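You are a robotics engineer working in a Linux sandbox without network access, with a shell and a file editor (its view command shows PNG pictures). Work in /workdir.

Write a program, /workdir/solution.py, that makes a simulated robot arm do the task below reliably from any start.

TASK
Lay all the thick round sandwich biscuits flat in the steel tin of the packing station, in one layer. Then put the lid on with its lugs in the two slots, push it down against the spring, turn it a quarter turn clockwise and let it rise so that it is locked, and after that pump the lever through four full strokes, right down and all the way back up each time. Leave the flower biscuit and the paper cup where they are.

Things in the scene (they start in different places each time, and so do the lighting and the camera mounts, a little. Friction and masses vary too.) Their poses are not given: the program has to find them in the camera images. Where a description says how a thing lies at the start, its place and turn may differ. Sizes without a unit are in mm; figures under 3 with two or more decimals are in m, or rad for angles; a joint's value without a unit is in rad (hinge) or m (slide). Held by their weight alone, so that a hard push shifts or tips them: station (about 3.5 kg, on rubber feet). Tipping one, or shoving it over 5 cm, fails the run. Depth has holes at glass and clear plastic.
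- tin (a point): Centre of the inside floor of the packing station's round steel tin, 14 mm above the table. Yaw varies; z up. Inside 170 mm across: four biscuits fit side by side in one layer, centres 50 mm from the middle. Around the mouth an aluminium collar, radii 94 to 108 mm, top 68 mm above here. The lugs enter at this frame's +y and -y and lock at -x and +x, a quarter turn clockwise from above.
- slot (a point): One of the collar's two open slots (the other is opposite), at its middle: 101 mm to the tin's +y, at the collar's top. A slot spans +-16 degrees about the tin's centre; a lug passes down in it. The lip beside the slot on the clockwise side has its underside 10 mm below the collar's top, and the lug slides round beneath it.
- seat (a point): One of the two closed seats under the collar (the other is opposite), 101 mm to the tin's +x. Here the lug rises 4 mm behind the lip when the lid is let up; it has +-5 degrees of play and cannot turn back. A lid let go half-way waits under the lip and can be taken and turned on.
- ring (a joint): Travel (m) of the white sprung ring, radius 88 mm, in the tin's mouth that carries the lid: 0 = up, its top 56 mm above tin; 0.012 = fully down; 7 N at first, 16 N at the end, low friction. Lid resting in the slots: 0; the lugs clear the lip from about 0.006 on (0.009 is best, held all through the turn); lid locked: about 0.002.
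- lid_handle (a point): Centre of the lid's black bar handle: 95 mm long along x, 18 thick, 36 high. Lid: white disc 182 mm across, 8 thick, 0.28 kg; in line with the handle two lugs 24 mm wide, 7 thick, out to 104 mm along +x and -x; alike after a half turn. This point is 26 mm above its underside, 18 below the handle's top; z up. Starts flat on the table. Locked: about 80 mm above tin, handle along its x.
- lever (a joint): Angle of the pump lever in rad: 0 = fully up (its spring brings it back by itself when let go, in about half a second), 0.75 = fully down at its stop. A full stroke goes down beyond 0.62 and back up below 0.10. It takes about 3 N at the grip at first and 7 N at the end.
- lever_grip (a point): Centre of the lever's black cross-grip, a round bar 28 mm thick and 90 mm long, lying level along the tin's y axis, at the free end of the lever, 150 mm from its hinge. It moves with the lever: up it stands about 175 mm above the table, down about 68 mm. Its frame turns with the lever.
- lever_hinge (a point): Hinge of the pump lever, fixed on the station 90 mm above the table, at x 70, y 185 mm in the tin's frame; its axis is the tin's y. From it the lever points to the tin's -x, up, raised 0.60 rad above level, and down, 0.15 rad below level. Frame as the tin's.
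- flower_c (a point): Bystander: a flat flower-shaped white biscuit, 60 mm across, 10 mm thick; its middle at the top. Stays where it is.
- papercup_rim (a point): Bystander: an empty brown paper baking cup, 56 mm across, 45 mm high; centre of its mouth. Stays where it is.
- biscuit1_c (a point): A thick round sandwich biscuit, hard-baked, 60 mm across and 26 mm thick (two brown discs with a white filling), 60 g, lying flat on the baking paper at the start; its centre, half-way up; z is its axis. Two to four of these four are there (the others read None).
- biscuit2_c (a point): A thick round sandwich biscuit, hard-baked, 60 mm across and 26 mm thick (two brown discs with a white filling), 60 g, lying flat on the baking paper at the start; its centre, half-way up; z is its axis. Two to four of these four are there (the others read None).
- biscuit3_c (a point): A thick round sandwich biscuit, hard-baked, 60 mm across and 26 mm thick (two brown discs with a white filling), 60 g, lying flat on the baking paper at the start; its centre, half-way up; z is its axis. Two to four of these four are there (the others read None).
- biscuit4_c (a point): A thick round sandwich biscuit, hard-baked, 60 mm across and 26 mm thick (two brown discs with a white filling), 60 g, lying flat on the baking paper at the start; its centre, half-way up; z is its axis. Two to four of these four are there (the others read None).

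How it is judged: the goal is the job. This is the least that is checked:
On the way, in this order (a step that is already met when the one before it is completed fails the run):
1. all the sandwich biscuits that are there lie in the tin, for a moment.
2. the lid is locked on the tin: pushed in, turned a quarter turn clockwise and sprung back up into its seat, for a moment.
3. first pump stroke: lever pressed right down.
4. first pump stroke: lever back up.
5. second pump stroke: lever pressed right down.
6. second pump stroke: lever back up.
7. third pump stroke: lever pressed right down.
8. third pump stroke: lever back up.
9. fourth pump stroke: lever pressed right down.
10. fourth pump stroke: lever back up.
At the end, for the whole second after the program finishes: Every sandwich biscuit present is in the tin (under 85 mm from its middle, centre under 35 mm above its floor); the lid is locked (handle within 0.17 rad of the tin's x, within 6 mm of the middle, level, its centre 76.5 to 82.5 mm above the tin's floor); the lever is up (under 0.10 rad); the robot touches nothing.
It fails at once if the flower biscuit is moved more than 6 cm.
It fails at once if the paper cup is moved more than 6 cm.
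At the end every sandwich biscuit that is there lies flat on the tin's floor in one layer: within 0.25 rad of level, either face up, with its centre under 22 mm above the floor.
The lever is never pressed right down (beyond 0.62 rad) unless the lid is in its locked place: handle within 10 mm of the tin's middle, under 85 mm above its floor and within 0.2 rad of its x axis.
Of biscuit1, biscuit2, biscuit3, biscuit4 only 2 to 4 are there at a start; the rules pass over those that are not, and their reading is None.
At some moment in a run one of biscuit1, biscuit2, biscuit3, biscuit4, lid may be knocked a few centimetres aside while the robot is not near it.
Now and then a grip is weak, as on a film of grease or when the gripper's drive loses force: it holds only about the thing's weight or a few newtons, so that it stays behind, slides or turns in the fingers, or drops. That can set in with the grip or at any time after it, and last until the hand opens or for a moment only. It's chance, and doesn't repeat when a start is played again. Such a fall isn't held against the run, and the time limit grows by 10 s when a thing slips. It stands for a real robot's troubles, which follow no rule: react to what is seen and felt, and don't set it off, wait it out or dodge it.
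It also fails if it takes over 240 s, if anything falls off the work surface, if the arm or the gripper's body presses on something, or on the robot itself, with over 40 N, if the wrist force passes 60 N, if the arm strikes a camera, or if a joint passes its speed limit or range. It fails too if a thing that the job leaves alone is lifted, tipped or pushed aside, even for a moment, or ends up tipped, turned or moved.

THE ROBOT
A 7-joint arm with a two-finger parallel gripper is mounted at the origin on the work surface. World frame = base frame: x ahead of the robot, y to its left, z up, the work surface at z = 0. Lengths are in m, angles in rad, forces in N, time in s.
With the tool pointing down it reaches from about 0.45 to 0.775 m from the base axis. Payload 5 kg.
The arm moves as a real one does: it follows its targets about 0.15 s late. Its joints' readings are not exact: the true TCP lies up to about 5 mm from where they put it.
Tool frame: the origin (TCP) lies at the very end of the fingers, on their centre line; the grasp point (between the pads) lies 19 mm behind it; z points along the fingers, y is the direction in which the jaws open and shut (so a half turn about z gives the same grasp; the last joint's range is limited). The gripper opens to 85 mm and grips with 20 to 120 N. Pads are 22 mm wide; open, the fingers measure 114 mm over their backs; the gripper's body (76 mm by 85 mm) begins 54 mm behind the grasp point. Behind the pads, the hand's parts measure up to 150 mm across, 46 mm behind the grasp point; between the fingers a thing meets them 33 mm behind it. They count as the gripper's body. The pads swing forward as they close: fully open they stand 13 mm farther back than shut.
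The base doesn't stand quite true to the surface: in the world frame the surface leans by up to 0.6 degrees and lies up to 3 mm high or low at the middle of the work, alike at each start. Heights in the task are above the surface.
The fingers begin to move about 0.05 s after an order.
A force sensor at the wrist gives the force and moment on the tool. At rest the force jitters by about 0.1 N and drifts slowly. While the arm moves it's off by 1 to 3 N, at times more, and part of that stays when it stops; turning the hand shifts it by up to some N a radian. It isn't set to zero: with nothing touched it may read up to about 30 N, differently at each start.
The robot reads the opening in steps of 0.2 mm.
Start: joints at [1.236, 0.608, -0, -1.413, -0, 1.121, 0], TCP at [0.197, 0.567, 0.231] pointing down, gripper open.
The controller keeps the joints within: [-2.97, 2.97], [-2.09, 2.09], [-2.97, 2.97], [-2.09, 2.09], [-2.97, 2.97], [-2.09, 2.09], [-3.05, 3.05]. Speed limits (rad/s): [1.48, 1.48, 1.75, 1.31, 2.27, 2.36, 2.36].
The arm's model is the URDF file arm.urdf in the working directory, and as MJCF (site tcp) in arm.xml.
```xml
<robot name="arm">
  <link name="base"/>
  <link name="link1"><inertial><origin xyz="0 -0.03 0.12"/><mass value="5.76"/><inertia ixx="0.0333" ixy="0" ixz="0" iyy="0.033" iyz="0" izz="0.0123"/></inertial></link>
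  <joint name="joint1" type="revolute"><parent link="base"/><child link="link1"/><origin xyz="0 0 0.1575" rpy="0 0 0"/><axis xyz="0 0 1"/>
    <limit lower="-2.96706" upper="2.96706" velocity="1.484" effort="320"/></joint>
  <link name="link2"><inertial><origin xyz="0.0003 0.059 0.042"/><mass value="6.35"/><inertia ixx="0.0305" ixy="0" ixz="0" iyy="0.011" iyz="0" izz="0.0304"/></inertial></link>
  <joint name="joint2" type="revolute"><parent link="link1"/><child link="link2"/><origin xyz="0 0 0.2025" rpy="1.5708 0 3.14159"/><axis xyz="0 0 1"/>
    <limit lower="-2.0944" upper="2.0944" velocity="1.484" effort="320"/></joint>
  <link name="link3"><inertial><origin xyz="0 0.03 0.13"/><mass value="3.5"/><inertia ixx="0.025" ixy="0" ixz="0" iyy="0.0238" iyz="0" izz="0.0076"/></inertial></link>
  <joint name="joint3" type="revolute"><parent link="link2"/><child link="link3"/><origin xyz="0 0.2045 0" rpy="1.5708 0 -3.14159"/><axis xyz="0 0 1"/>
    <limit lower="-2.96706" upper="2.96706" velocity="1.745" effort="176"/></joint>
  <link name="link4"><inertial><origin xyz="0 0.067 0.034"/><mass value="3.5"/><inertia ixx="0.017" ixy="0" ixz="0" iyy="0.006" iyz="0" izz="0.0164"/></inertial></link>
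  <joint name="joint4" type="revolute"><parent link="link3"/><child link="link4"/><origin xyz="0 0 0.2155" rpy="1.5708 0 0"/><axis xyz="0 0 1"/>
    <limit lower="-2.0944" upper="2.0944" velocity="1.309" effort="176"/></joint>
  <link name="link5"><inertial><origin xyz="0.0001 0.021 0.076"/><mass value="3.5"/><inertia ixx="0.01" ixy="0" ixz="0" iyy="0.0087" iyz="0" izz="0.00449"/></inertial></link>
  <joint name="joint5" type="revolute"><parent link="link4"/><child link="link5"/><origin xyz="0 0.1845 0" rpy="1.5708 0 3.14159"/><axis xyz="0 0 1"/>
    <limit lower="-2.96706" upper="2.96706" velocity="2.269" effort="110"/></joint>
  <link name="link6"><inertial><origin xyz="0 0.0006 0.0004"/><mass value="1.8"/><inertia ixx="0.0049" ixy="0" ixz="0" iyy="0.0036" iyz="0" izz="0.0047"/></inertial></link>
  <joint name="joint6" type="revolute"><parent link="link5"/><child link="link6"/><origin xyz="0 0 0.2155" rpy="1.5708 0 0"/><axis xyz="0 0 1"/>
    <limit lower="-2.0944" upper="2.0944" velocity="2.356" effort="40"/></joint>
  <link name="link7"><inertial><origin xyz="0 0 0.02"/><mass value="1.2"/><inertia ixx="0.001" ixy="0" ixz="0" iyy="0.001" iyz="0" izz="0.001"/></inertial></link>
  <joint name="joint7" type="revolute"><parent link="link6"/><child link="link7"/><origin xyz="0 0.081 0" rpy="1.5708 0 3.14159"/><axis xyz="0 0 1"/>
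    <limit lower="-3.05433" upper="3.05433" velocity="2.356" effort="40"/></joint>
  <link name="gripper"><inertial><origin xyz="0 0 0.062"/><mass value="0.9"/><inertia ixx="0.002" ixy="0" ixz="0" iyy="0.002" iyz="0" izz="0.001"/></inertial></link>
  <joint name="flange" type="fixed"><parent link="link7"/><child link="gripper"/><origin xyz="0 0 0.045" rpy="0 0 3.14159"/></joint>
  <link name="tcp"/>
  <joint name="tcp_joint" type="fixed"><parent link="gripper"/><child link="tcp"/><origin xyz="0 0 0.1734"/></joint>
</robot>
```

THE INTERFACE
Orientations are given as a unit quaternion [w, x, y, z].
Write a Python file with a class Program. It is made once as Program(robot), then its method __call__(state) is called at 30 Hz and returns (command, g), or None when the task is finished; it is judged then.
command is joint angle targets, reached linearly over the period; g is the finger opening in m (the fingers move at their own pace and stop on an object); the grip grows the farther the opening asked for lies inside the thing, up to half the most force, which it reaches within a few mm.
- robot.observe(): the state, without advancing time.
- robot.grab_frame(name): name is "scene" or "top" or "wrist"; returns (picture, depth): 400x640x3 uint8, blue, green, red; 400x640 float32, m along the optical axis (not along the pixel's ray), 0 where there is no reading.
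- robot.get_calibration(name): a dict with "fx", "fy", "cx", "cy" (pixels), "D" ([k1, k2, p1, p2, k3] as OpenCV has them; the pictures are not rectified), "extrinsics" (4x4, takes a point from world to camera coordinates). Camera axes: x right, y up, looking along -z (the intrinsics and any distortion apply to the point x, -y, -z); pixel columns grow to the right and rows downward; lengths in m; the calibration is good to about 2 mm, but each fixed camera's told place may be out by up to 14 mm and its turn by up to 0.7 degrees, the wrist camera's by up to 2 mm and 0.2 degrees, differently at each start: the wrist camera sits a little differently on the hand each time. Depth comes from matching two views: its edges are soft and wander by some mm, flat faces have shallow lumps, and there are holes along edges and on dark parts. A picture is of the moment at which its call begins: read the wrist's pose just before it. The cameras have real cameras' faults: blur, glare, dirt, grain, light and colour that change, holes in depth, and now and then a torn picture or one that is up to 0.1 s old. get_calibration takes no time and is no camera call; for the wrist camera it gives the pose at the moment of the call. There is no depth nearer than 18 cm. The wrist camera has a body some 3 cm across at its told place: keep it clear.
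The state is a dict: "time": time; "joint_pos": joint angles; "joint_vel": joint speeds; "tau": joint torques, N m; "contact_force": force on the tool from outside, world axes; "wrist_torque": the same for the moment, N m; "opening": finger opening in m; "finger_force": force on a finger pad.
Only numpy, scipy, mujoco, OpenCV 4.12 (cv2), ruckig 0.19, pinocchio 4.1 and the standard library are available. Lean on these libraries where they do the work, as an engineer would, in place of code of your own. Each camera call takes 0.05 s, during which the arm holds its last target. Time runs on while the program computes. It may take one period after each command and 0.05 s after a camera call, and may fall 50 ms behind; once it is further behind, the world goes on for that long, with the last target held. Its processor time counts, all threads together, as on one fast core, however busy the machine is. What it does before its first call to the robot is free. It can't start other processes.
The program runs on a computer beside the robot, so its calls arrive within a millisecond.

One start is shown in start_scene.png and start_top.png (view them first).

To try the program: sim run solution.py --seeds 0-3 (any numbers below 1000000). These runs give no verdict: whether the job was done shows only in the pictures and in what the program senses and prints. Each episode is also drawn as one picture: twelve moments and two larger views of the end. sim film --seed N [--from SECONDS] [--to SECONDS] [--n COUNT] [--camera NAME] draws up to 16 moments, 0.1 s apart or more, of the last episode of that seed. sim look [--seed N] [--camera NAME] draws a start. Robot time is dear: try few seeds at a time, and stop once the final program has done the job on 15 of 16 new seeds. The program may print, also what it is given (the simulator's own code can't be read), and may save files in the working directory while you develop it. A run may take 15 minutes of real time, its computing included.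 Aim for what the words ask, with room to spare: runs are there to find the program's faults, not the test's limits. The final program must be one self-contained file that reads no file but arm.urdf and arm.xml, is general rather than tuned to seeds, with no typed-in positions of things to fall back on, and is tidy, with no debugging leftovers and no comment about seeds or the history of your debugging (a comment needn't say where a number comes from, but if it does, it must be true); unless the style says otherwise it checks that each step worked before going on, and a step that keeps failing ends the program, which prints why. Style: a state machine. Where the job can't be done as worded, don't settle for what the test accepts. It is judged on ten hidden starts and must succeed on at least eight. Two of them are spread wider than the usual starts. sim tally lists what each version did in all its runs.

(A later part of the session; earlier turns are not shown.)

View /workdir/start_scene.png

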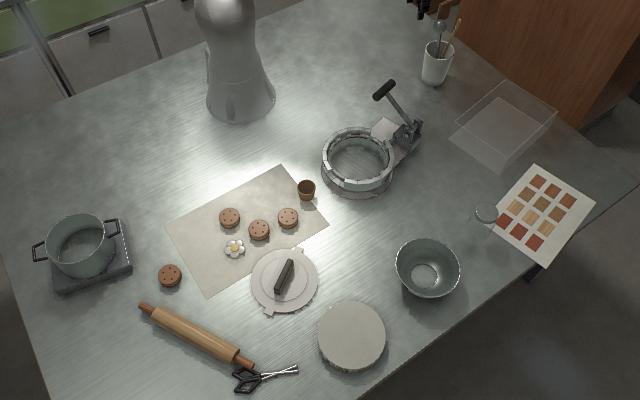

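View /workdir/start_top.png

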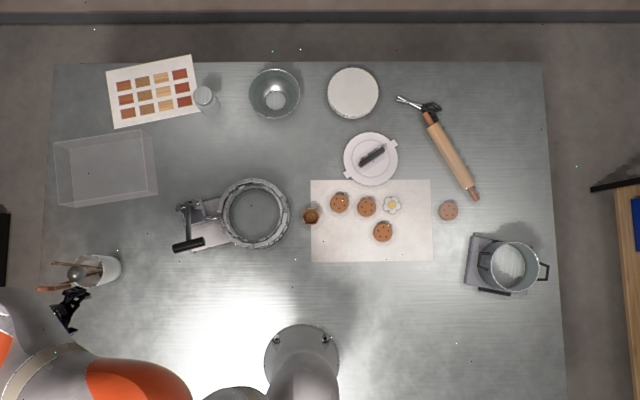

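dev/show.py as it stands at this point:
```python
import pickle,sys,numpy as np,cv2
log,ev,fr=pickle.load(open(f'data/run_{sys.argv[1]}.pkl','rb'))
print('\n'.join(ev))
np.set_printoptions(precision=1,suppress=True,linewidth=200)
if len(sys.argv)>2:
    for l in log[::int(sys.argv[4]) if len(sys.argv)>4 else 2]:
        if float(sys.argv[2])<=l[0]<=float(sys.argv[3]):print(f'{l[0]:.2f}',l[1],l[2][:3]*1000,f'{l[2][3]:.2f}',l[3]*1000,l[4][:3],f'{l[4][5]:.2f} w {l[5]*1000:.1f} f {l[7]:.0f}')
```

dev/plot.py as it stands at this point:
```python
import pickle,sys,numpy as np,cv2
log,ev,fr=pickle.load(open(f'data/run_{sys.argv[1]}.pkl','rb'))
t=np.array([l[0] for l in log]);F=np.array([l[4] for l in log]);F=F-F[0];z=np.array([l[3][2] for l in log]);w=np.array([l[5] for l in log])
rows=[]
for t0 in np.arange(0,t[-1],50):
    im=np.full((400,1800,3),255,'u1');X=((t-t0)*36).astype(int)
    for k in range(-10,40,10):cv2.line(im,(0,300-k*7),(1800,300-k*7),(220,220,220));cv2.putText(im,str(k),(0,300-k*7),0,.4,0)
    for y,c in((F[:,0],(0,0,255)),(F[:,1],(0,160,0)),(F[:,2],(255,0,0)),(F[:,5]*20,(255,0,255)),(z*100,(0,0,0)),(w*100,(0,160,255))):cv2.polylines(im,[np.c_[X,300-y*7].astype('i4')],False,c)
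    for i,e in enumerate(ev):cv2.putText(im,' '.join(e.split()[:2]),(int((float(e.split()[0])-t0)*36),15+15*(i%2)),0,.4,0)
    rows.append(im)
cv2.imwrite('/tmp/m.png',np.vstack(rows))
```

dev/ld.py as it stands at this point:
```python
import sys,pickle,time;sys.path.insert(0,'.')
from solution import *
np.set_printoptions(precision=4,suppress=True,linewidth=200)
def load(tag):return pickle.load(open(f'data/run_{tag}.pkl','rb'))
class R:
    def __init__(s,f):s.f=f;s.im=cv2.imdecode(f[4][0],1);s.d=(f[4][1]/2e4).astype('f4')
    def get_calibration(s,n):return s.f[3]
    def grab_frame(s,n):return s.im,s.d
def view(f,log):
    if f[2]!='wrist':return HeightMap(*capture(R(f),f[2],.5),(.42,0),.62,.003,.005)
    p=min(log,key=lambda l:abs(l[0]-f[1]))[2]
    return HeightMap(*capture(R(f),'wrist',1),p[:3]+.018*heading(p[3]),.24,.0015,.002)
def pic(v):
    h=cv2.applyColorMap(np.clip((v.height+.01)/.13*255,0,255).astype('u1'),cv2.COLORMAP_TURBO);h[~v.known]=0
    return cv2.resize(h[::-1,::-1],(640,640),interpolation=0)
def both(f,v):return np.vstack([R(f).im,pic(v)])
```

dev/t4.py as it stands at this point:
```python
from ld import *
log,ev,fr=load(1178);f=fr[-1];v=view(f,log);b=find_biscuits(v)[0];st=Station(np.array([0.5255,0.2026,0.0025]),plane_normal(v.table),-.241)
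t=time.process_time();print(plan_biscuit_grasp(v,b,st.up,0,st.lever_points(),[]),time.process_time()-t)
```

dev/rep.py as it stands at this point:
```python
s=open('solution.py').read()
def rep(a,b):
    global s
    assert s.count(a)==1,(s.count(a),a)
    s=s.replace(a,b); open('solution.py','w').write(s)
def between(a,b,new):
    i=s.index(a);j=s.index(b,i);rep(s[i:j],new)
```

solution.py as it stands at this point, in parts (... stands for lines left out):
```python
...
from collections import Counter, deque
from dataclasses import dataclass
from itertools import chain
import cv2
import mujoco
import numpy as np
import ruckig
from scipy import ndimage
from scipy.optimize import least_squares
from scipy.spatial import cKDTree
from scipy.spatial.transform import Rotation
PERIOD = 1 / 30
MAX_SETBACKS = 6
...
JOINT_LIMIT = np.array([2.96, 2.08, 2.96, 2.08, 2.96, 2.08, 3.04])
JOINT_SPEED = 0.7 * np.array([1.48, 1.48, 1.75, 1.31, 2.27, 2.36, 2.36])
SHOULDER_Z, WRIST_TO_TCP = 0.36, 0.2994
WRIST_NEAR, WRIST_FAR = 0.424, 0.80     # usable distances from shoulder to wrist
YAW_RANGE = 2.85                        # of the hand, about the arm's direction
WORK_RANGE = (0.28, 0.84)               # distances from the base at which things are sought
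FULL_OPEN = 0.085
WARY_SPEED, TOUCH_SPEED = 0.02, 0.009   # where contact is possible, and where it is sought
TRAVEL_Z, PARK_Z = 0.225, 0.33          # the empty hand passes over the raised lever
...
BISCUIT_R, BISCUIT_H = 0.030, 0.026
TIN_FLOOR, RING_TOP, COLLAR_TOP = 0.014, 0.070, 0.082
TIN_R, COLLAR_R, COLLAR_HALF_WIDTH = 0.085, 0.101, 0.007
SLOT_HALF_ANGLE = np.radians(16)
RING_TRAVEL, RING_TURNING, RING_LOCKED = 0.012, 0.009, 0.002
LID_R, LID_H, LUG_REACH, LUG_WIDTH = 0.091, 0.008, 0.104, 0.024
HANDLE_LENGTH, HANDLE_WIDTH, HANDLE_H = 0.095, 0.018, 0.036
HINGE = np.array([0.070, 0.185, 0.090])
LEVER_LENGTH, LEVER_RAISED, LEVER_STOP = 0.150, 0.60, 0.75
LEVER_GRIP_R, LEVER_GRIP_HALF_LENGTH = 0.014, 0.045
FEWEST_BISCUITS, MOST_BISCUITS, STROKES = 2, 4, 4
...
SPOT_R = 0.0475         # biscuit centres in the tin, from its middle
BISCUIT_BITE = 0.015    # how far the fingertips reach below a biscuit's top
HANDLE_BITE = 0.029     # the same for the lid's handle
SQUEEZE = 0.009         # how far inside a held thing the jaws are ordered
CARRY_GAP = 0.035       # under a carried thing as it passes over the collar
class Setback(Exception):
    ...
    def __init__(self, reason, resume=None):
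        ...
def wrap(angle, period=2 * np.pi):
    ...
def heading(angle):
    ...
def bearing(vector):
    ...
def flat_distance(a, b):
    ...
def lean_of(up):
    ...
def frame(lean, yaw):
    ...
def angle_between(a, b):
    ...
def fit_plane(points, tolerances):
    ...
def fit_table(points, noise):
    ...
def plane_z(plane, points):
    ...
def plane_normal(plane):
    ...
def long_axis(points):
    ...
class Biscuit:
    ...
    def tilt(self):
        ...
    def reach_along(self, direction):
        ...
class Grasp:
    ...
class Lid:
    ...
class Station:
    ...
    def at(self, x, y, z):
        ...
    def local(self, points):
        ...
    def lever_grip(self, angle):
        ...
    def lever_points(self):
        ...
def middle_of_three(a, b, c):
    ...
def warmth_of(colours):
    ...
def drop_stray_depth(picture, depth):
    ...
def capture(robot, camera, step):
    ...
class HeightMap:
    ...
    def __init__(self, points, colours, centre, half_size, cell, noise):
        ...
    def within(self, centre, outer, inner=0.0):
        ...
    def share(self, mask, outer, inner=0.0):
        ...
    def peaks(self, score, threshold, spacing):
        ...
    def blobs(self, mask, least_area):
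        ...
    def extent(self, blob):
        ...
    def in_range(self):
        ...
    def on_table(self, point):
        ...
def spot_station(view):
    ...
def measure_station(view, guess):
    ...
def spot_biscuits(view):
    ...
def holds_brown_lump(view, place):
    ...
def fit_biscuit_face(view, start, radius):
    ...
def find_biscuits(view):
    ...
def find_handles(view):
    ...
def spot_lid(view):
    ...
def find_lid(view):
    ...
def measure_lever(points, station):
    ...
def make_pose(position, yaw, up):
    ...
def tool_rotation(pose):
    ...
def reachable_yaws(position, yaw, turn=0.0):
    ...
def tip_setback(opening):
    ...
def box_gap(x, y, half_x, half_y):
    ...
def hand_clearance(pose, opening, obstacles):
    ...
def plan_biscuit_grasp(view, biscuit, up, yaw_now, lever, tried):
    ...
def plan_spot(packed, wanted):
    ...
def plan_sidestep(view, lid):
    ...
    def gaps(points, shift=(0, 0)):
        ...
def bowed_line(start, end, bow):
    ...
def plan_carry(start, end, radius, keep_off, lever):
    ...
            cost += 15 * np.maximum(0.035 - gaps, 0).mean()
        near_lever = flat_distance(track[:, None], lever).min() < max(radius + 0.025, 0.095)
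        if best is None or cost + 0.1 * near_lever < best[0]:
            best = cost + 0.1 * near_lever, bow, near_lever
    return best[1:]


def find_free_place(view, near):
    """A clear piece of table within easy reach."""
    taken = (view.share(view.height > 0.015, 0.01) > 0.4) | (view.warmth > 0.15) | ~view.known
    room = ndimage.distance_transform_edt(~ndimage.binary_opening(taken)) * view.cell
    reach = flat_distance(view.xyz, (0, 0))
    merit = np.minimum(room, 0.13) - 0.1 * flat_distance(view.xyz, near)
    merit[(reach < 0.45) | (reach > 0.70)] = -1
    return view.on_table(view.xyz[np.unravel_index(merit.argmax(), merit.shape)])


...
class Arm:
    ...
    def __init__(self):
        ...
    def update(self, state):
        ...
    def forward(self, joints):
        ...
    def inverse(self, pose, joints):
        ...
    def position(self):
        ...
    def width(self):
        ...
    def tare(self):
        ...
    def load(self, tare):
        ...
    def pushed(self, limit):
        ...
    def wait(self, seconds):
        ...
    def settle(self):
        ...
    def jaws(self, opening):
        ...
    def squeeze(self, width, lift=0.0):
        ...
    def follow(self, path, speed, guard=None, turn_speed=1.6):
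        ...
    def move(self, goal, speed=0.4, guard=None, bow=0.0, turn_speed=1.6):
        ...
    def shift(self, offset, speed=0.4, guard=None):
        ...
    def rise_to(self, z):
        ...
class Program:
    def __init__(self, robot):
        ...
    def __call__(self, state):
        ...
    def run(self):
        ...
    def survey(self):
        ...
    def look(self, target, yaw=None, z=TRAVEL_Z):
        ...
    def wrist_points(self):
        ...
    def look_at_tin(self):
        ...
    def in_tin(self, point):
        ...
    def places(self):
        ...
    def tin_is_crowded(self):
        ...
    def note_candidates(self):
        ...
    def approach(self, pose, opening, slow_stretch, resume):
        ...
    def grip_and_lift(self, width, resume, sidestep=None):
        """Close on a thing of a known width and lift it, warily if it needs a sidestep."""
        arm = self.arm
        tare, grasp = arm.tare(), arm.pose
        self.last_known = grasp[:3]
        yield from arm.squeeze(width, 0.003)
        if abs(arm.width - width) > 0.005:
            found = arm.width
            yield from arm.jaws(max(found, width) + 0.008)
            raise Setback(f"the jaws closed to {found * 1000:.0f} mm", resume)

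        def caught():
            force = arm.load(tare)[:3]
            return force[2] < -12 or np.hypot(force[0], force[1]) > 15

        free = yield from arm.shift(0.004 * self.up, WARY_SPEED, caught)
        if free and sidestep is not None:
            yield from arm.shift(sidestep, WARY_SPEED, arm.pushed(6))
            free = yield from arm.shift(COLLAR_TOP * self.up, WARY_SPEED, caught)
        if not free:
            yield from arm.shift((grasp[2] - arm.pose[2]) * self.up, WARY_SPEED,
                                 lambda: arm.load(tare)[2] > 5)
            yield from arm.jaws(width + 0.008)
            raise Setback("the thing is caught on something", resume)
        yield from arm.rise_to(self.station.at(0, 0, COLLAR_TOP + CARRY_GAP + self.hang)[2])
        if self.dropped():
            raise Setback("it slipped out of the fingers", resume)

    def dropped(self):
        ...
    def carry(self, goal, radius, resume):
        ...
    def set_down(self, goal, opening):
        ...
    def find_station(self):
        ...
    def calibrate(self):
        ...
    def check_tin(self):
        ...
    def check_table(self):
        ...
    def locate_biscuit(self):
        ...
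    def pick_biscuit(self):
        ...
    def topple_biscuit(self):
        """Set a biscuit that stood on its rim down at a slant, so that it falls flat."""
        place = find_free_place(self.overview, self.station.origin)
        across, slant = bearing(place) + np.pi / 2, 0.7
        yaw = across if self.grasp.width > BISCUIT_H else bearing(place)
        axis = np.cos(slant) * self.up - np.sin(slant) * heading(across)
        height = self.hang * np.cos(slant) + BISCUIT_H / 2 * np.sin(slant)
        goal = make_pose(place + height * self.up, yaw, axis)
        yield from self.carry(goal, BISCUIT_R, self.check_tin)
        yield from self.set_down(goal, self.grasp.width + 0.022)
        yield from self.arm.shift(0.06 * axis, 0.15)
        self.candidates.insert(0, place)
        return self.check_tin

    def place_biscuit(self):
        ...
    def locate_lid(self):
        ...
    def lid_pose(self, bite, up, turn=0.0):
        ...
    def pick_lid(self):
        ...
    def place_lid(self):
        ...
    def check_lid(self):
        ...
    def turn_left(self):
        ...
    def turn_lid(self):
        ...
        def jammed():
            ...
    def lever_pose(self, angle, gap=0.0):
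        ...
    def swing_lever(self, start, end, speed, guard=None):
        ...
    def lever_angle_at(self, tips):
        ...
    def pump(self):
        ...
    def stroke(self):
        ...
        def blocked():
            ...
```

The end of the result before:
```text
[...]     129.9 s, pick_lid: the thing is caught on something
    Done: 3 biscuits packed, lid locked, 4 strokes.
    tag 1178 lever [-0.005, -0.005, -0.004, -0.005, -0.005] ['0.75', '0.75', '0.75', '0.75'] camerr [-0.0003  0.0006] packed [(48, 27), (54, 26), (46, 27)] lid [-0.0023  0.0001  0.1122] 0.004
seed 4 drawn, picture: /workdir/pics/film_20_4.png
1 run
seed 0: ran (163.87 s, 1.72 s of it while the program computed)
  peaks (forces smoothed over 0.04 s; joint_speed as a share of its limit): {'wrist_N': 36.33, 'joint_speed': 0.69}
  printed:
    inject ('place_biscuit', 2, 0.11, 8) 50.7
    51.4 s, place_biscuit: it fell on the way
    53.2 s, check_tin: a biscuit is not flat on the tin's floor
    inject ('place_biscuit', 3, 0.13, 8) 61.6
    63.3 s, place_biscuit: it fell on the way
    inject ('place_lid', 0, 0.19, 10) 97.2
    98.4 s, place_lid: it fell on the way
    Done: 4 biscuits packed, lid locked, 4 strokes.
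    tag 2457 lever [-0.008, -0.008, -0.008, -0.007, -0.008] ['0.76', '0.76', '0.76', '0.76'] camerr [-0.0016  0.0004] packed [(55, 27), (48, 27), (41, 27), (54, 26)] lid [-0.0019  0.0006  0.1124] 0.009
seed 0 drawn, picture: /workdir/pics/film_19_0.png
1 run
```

```bash
cd /workdir; python dev/show.py 1178 | cut -c1-200; python dev/plot.py 1178;cat > dev/t4.py <<'E'
from ld import *
I=[]
log,ev,fr=load(1178)
for f in fr:
    if f[0]=='locate_lid' and f[2]=='wrist' and f[1]>100:v=view(f,log);l=find_lid(v);print(f[1],l,l and plan_sidestep(v,l));I.append(both(f,v))
cv2.imwrite('/tmp/a.png',np.hstack(I[-3:]))
E
python dev/t4.py
```

View /tmp/m.png

View /tmp/a.png

```text
0.0 find_station 
0.1 calibrate  st [0.5255 0.2027 0.0025] -0.241
6.7 check_tin [] total 0 cand 4 st [0.5257 0.2026 0.0025] -0.237
7.5 locate_biscuit Biscuit(centre=array([ 0.3762, -0.3269,  0.0114]), axis=array([ 0.0196, -0.0263,  0.9995]), standing=False)
9.9 pick_biscuit 
16.0 place_biscuit 
19.0 check_tin [array([0.0084, 0.0548, 0.0269])] total 2 cand 3 st [0.5256 0.2027 0.0025] -0.237
21.0 locate_biscuit Biscuit(centre=array([ 0.4908, -0.2838,  0.0115]), axis=array([ 0.0029, -0.0164,  0.9999]), standing=False)
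23.1 pick_biscuit 
29.1 place_biscuit 
36.0 check_tin [array([-0.0089, -0.0474,  0.0271]), array([0.0079, 0.0545, 0.0269])] total 2 cand 2 st [0.5254 0.2026 0.0026] -0.234
38.0 locate_biscuit Biscuit(centre=array([ 0.5969, -0.3515,  0.0105]), axis=array([ 0.0139, -0.0219,  0.9997]), standing=False)
40.7 pick_biscuit 
46.7 place_biscuit 
49.8 check_tin [array([0.0047, 0.0544, 0.027 ]), array([-0.0128, -0.0467,  0.0271])] total 3 cand 1 st [0.5256 0.2029 0.0025] -0.244
51.6 pick_biscuit 
59.8 topple_biscuit 
67.1 check_tin [array([-0.0136, -0.0465,  0.0272]), array([0.0042, 0.0549, 0.027 ])] total 3 cand 2 st [0.5257 0.2028 0.0026] -0.237
69.7 locate_biscuit Biscuit(centre=array([0.3318, 0.3301, 0.0169]), axis=array([-0.0115, -0.0081,  0.9999]), standing=False)
72.1 pick_biscuit 
77.9 place_biscuit 
84.2 check_tin [array([-0.0134, -0.0466,  0.0271]), array([0.0053, 0.0545, 0.027 ]), array([ 0.0452, -0.012 ,  0.027 ])] total 3 cand 1 st [0.5256 0.2027 0.0025] -0.237
86.2 locate_biscuit Biscuit(centre=array([0.3318, 0.3301, 0.0169]), axis=array([-0.0115, -0.0081,  0.9999]), standing=False)
88.4 check_tin [array([-0.0132, -0.0467,  0.0271]), array([0.0056, 0.0546, 0.027 ]), array([ 0.0452, -0.012 ,  0.027 ])] total 3 cand 0 st [0.5254 0.2027 0.0025] -0.241
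90.6 check_table 
93.7 locate_lid [ 0.1866 -0.2953  0.0448] tilt 0.003 left 0.972
97.3 pick_lid 
104.4 place_lid 
107.0 locate_lid [ 0.2152 -0.0752  0.0439] tilt 0.005 left 1.516
109.3 locate_lid [ 0.2157 -0.075   0.0451] tilt 0.005 left 1.485
111.1 pick_lid 
118.8 locate_lid [ 0.2143 -0.0734  0.0452] tilt 0.005 left 1.486
121.6 pick_lid 
129.9 locate_lid [ 0.2123 -0.0752  0.0451] tilt 0.005 left 1.484
132.7 pick_lid 
146.6 place_lid 
152.1 check_lid [-0.0006  0.0021  0.1142] tilt 0.002 left 1.571 st [0.5254 0.2027 0.0025] -0.241
153.8 turn_lid 
167.3 check_lid [-0.0023  0.0001  0.1122] tilt 0.001 left 0.004 st [0.5255 0.2028 0.0025] -0.241
168.9 pump 
171.4 stroke reached 0.75
177.2 pump 
178.7 stroke reached 0.75
184.6 pump 
186.0 stroke reached 0.75
191.8 pump 
193.2 stroke reached 0.75
199.1 pump 
109.3417 Lid(top=array([0.7166, 0.0784, 0.0436]), up=array([ 0.0091, -0.0138,  0.9999]), yaw=np.float64(1.2810162696888108)) None
111.1083 Lid(top=array([0.7171, 0.0785, 0.0447]), up=array([ 0.0056, -0.0123,  0.9999]), yaw=np.float64(1.2432930306748935)) [-0.039  -0.0216 -0.    ]
121.5583 Lid(top=array([0.7161, 0.0807, 0.0448]), up=array([ 0.0061, -0.0127,  0.9999]), yaw=np.float64(1.2398244310313167)) [-0.0372 -0.0253 -0.0001]
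132.7167 Lid(top=array([0.7136, 0.0793, 0.0448]), up=array([ 0.0058, -0.012 ,  0.9999]), yaw=np.float64(1.2354476720169771)) [-0.0373 -0.0251 -0.0001]
```

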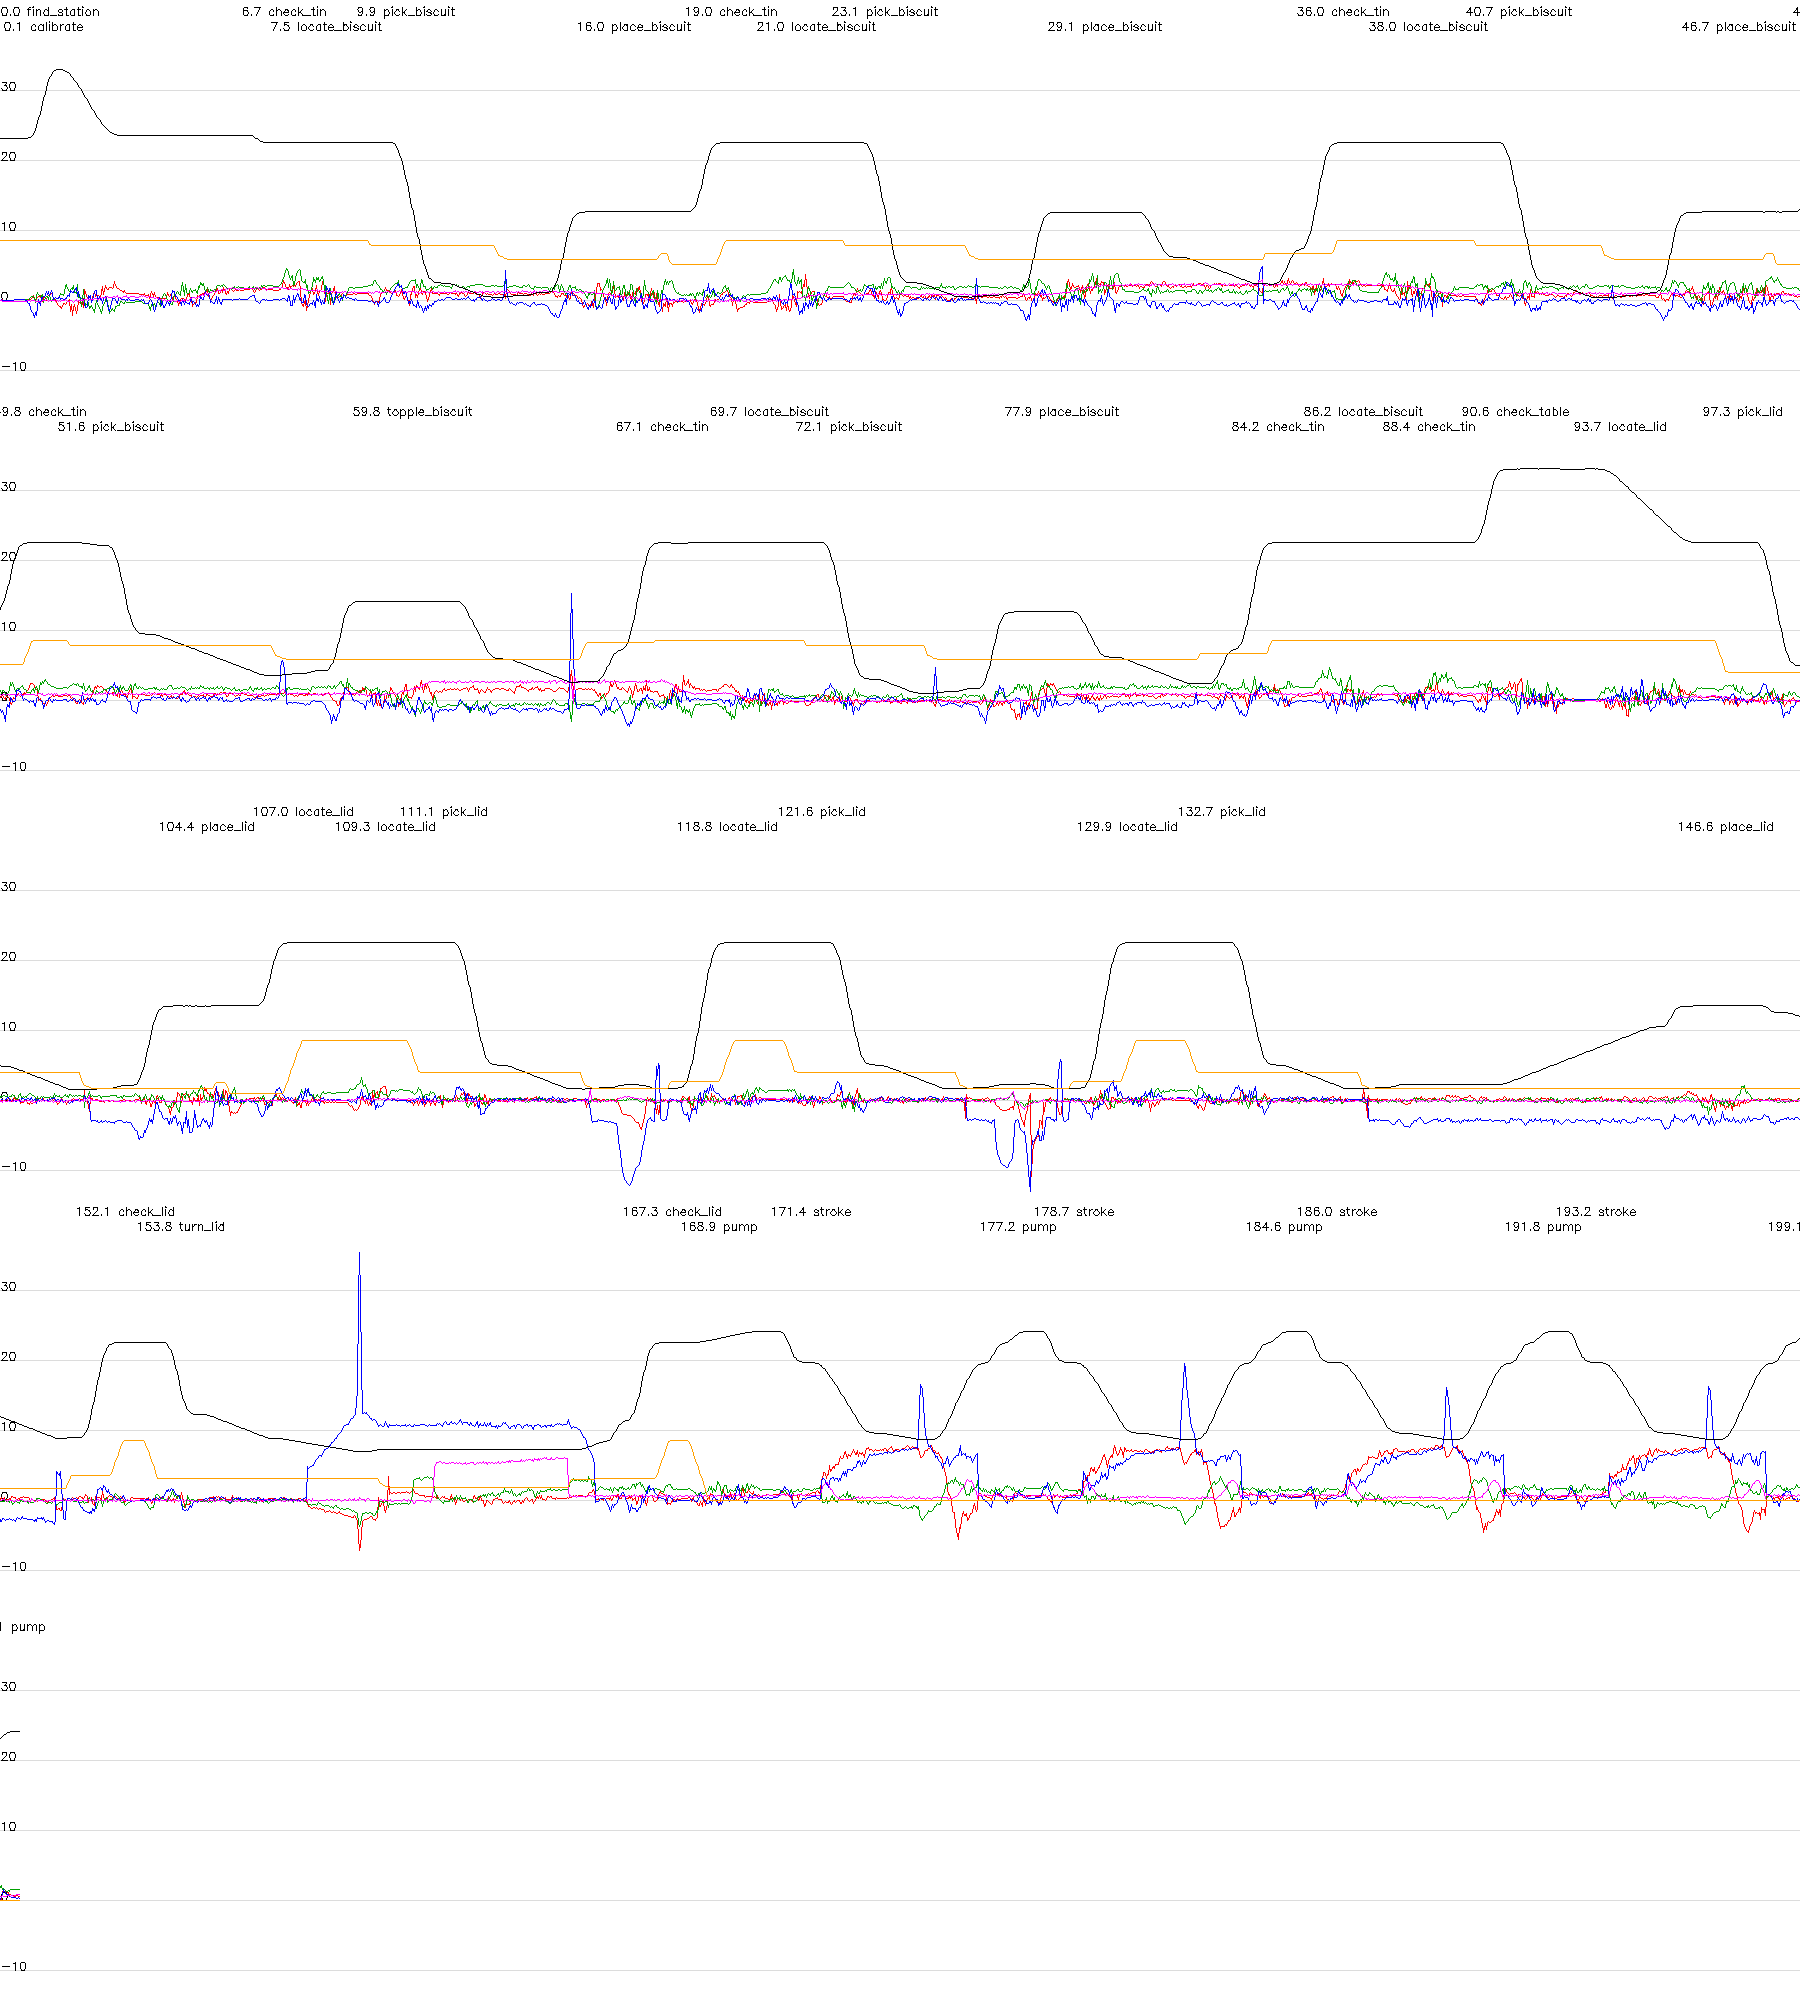

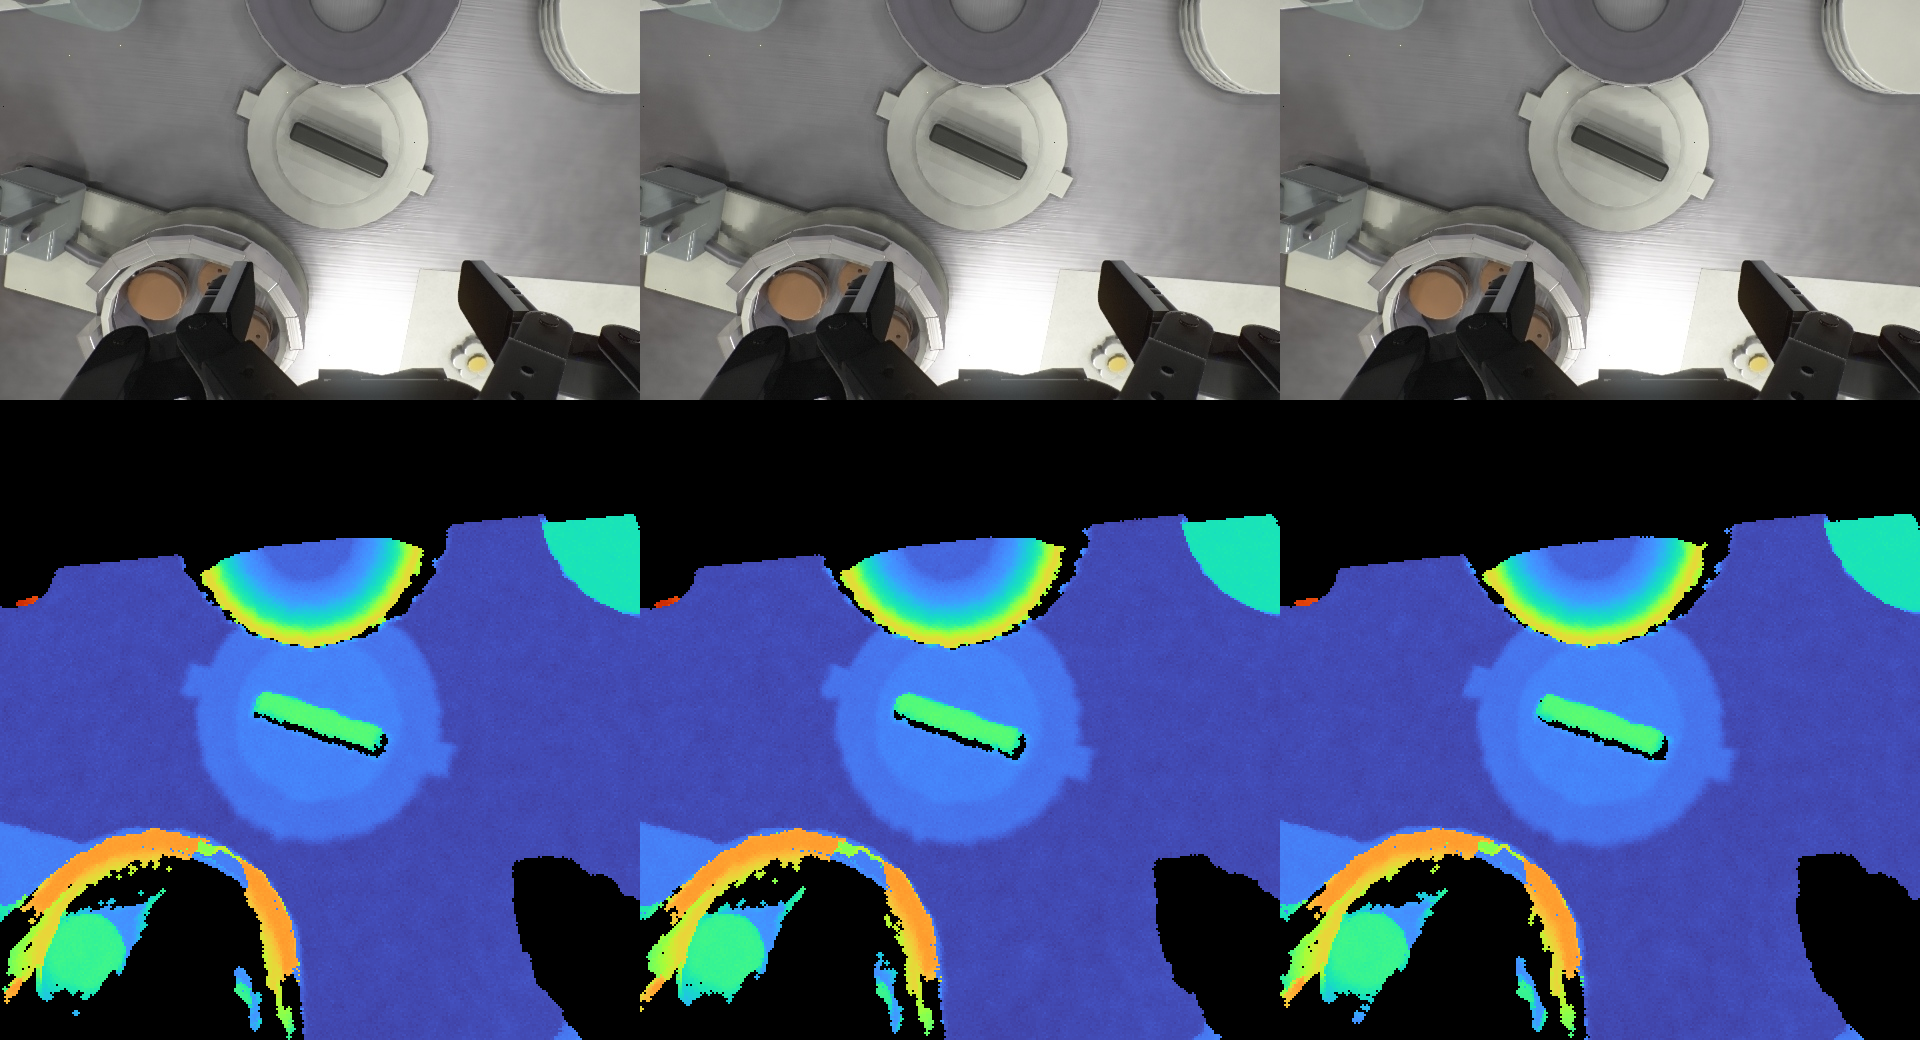

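```bash
cd /workdir; cat > dev/p8.py <<'E'
from rep import *
between("        free = yield from arm.shift(0.004","            yield from arm.shift((grasp[2]",'''        if sidestep is not None:
            yield from arm.shift(sidestep, WARY_SPEED, caught)
        wary_stretch = 0.004 if sidestep is None else COLLAR_TOP
        if not (yield from arm.shift(wary_stretch * self.up, WARY_SPEED, caught)):
''')
rep('''def find_free_place(view, near):
    """A clear piece of table within easy reach."""''','''def find_free_place(view, station):
    """A clear piece of table within easy reach, near the tin but away from the lever."""''')
rep("flat_distance(view.xyz, near)","flat_distance(view.xyz, station.origin)")
rep("    merit[(reach < 0.45) | (reach > 0.70)] = -1\n","    by_lever = flat_distance(view.xyz, station.lever_grip(0.0)) < 0.28\n    merit[(reach < 0.45) | (reach > 0.70) | by_lever] = -1\n")
rep("find_free_place(self.overview, self.station.origin)","find_free_place(self.overview, self.station)")
E
python dev/p8.py; cat > dev/t5.py <<'E'
from ld import *
import glob
for g in sys.argv[1:] or [x[9:-4] for x in glob.glob('data/run_*')]:
    log,ev,fr=load(g);W=[];M=[];T=[];S=[]
    for f in fr:
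        v=view(f,log)
        if f[2]=='wrist':
            if f[0]=='pump':continue
            for b in find_biscuits(v):
                c=v.within(b.centre,.03)&(abs(v.xyz[...,2]-b.centre[2]-.013)<.003)
                if not b.standing and b.tilt<.1:W.append((np.median(v.warmth[c]),np.percentile(v.warmth[c],10),c.sum()*v.cell**2/.002827))
                else:S.append((round(f[1]),b.centre,round(b.tilt,2)))
            if 'lid' in f[0]:M.append([round(float(m),2) for m,l in find_handles(v)[:2]])
        else:
            st=spot_station(v)
            T.append((f[2],[(round(float(np.median(v.warmth[v.within(p,.02)])),2)) for p in spot_biscuits(v)],[(round(float(m),2),l.top[:2]) for m,l in find_handles(v)[:2]],find_free_place(v,st)[:2]))
    print(g,'warm/p10/fill min',np.min(W,0),'lid',M,'odd',S,*T,sep='\n  ')
E
python dev/t5.py
```

```text
51
  warm/p10/fill min
  [0.0628 0.0284 0.6693]
  lid
  [[], [0.08], [0.18], [0.11, 2.45], [0.14, 2.06], [0.12]]
  odd
  [(52, array([ 0.417 , -0.0682,  0.0317]), np.float64(1.57)), (66, array([ 0.4201, -0.067 ,  0.0315]), np.float64(1.57)), (67, array([ 0.4166, -0.0674,  0.0318]), np.float64(1.57))]
  ('top', [0.35, 0.35, 0.34, 0.3, 0.12, 0.49, 0.11], [(0.71, array([ 0.6401, -0.3134])), (3.19, array([ 0.3076, -0.5779]))], array([ 0.6925, -0.0485]))
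  ('top', [0.35, 0.36, 0.35, 0.35, 0.07, 0.49, 0.03, 0.1], [(0.66, array([0.8039, 0.0973])), (0.8, array([ 0.6401, -0.3119]))], array([ 0.5245, -0.0995]))
158
  warm/p10/fill min
  [0.0876 0.0624 0.8651]
  lid
  [[0.07, 3.97], [0.12], [0.11]]
  odd
  []
  ('top', [0.33, 0.33, 0.33], [(0.61, array([ 0.7036, -0.082 ])), (1.69, array([0.8188, 0.0723]))], array([ 0.6085, -0.3425]))
  ('top', [0.31, 0.3, 0.3], [(0.24, array([ 0.6713, -0.0489])), (1.64, array([0.819 , 0.0714]))], array([ 0.5065, -0.0935]))
numpy/_core/fromnumeric.py:3860: RuntimeWarning: Mean of empty slice.
  return _methods._mean(a, axis=axis, dtype=dtype,
numpy/_core/_methods.py:144: RuntimeWarning: invalid value encountered in scalar divide
  ret = ret.dtype.type(ret / rcount)
Traceback (most recent call last):
  File "/workdir/dev/t5.py", line 16, in <module>
    T.append((f[2],[(round(float(np.median(v.warmth[v.within(p,.02)])),2)) for p in spot_biscuits(v)],[(round(float(m),2),l.top[:2]) for m,l in find_handles(v)[:2]],find_free_place(v,st)[:2]))
                                                                                                                                                                     ~~~~~~~~~~~~~~~^^^^^^
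  File "/workdir/solution.py", line 614, in find_free_place
    merit = np.minimum(room, 0.13) - 0.1 * flat_distance(view.xyz, station.origin)
                                                                   ^^^^^^^^^^^^^^
AttributeError: 'NoneType' object has no attribute 'origin'
```

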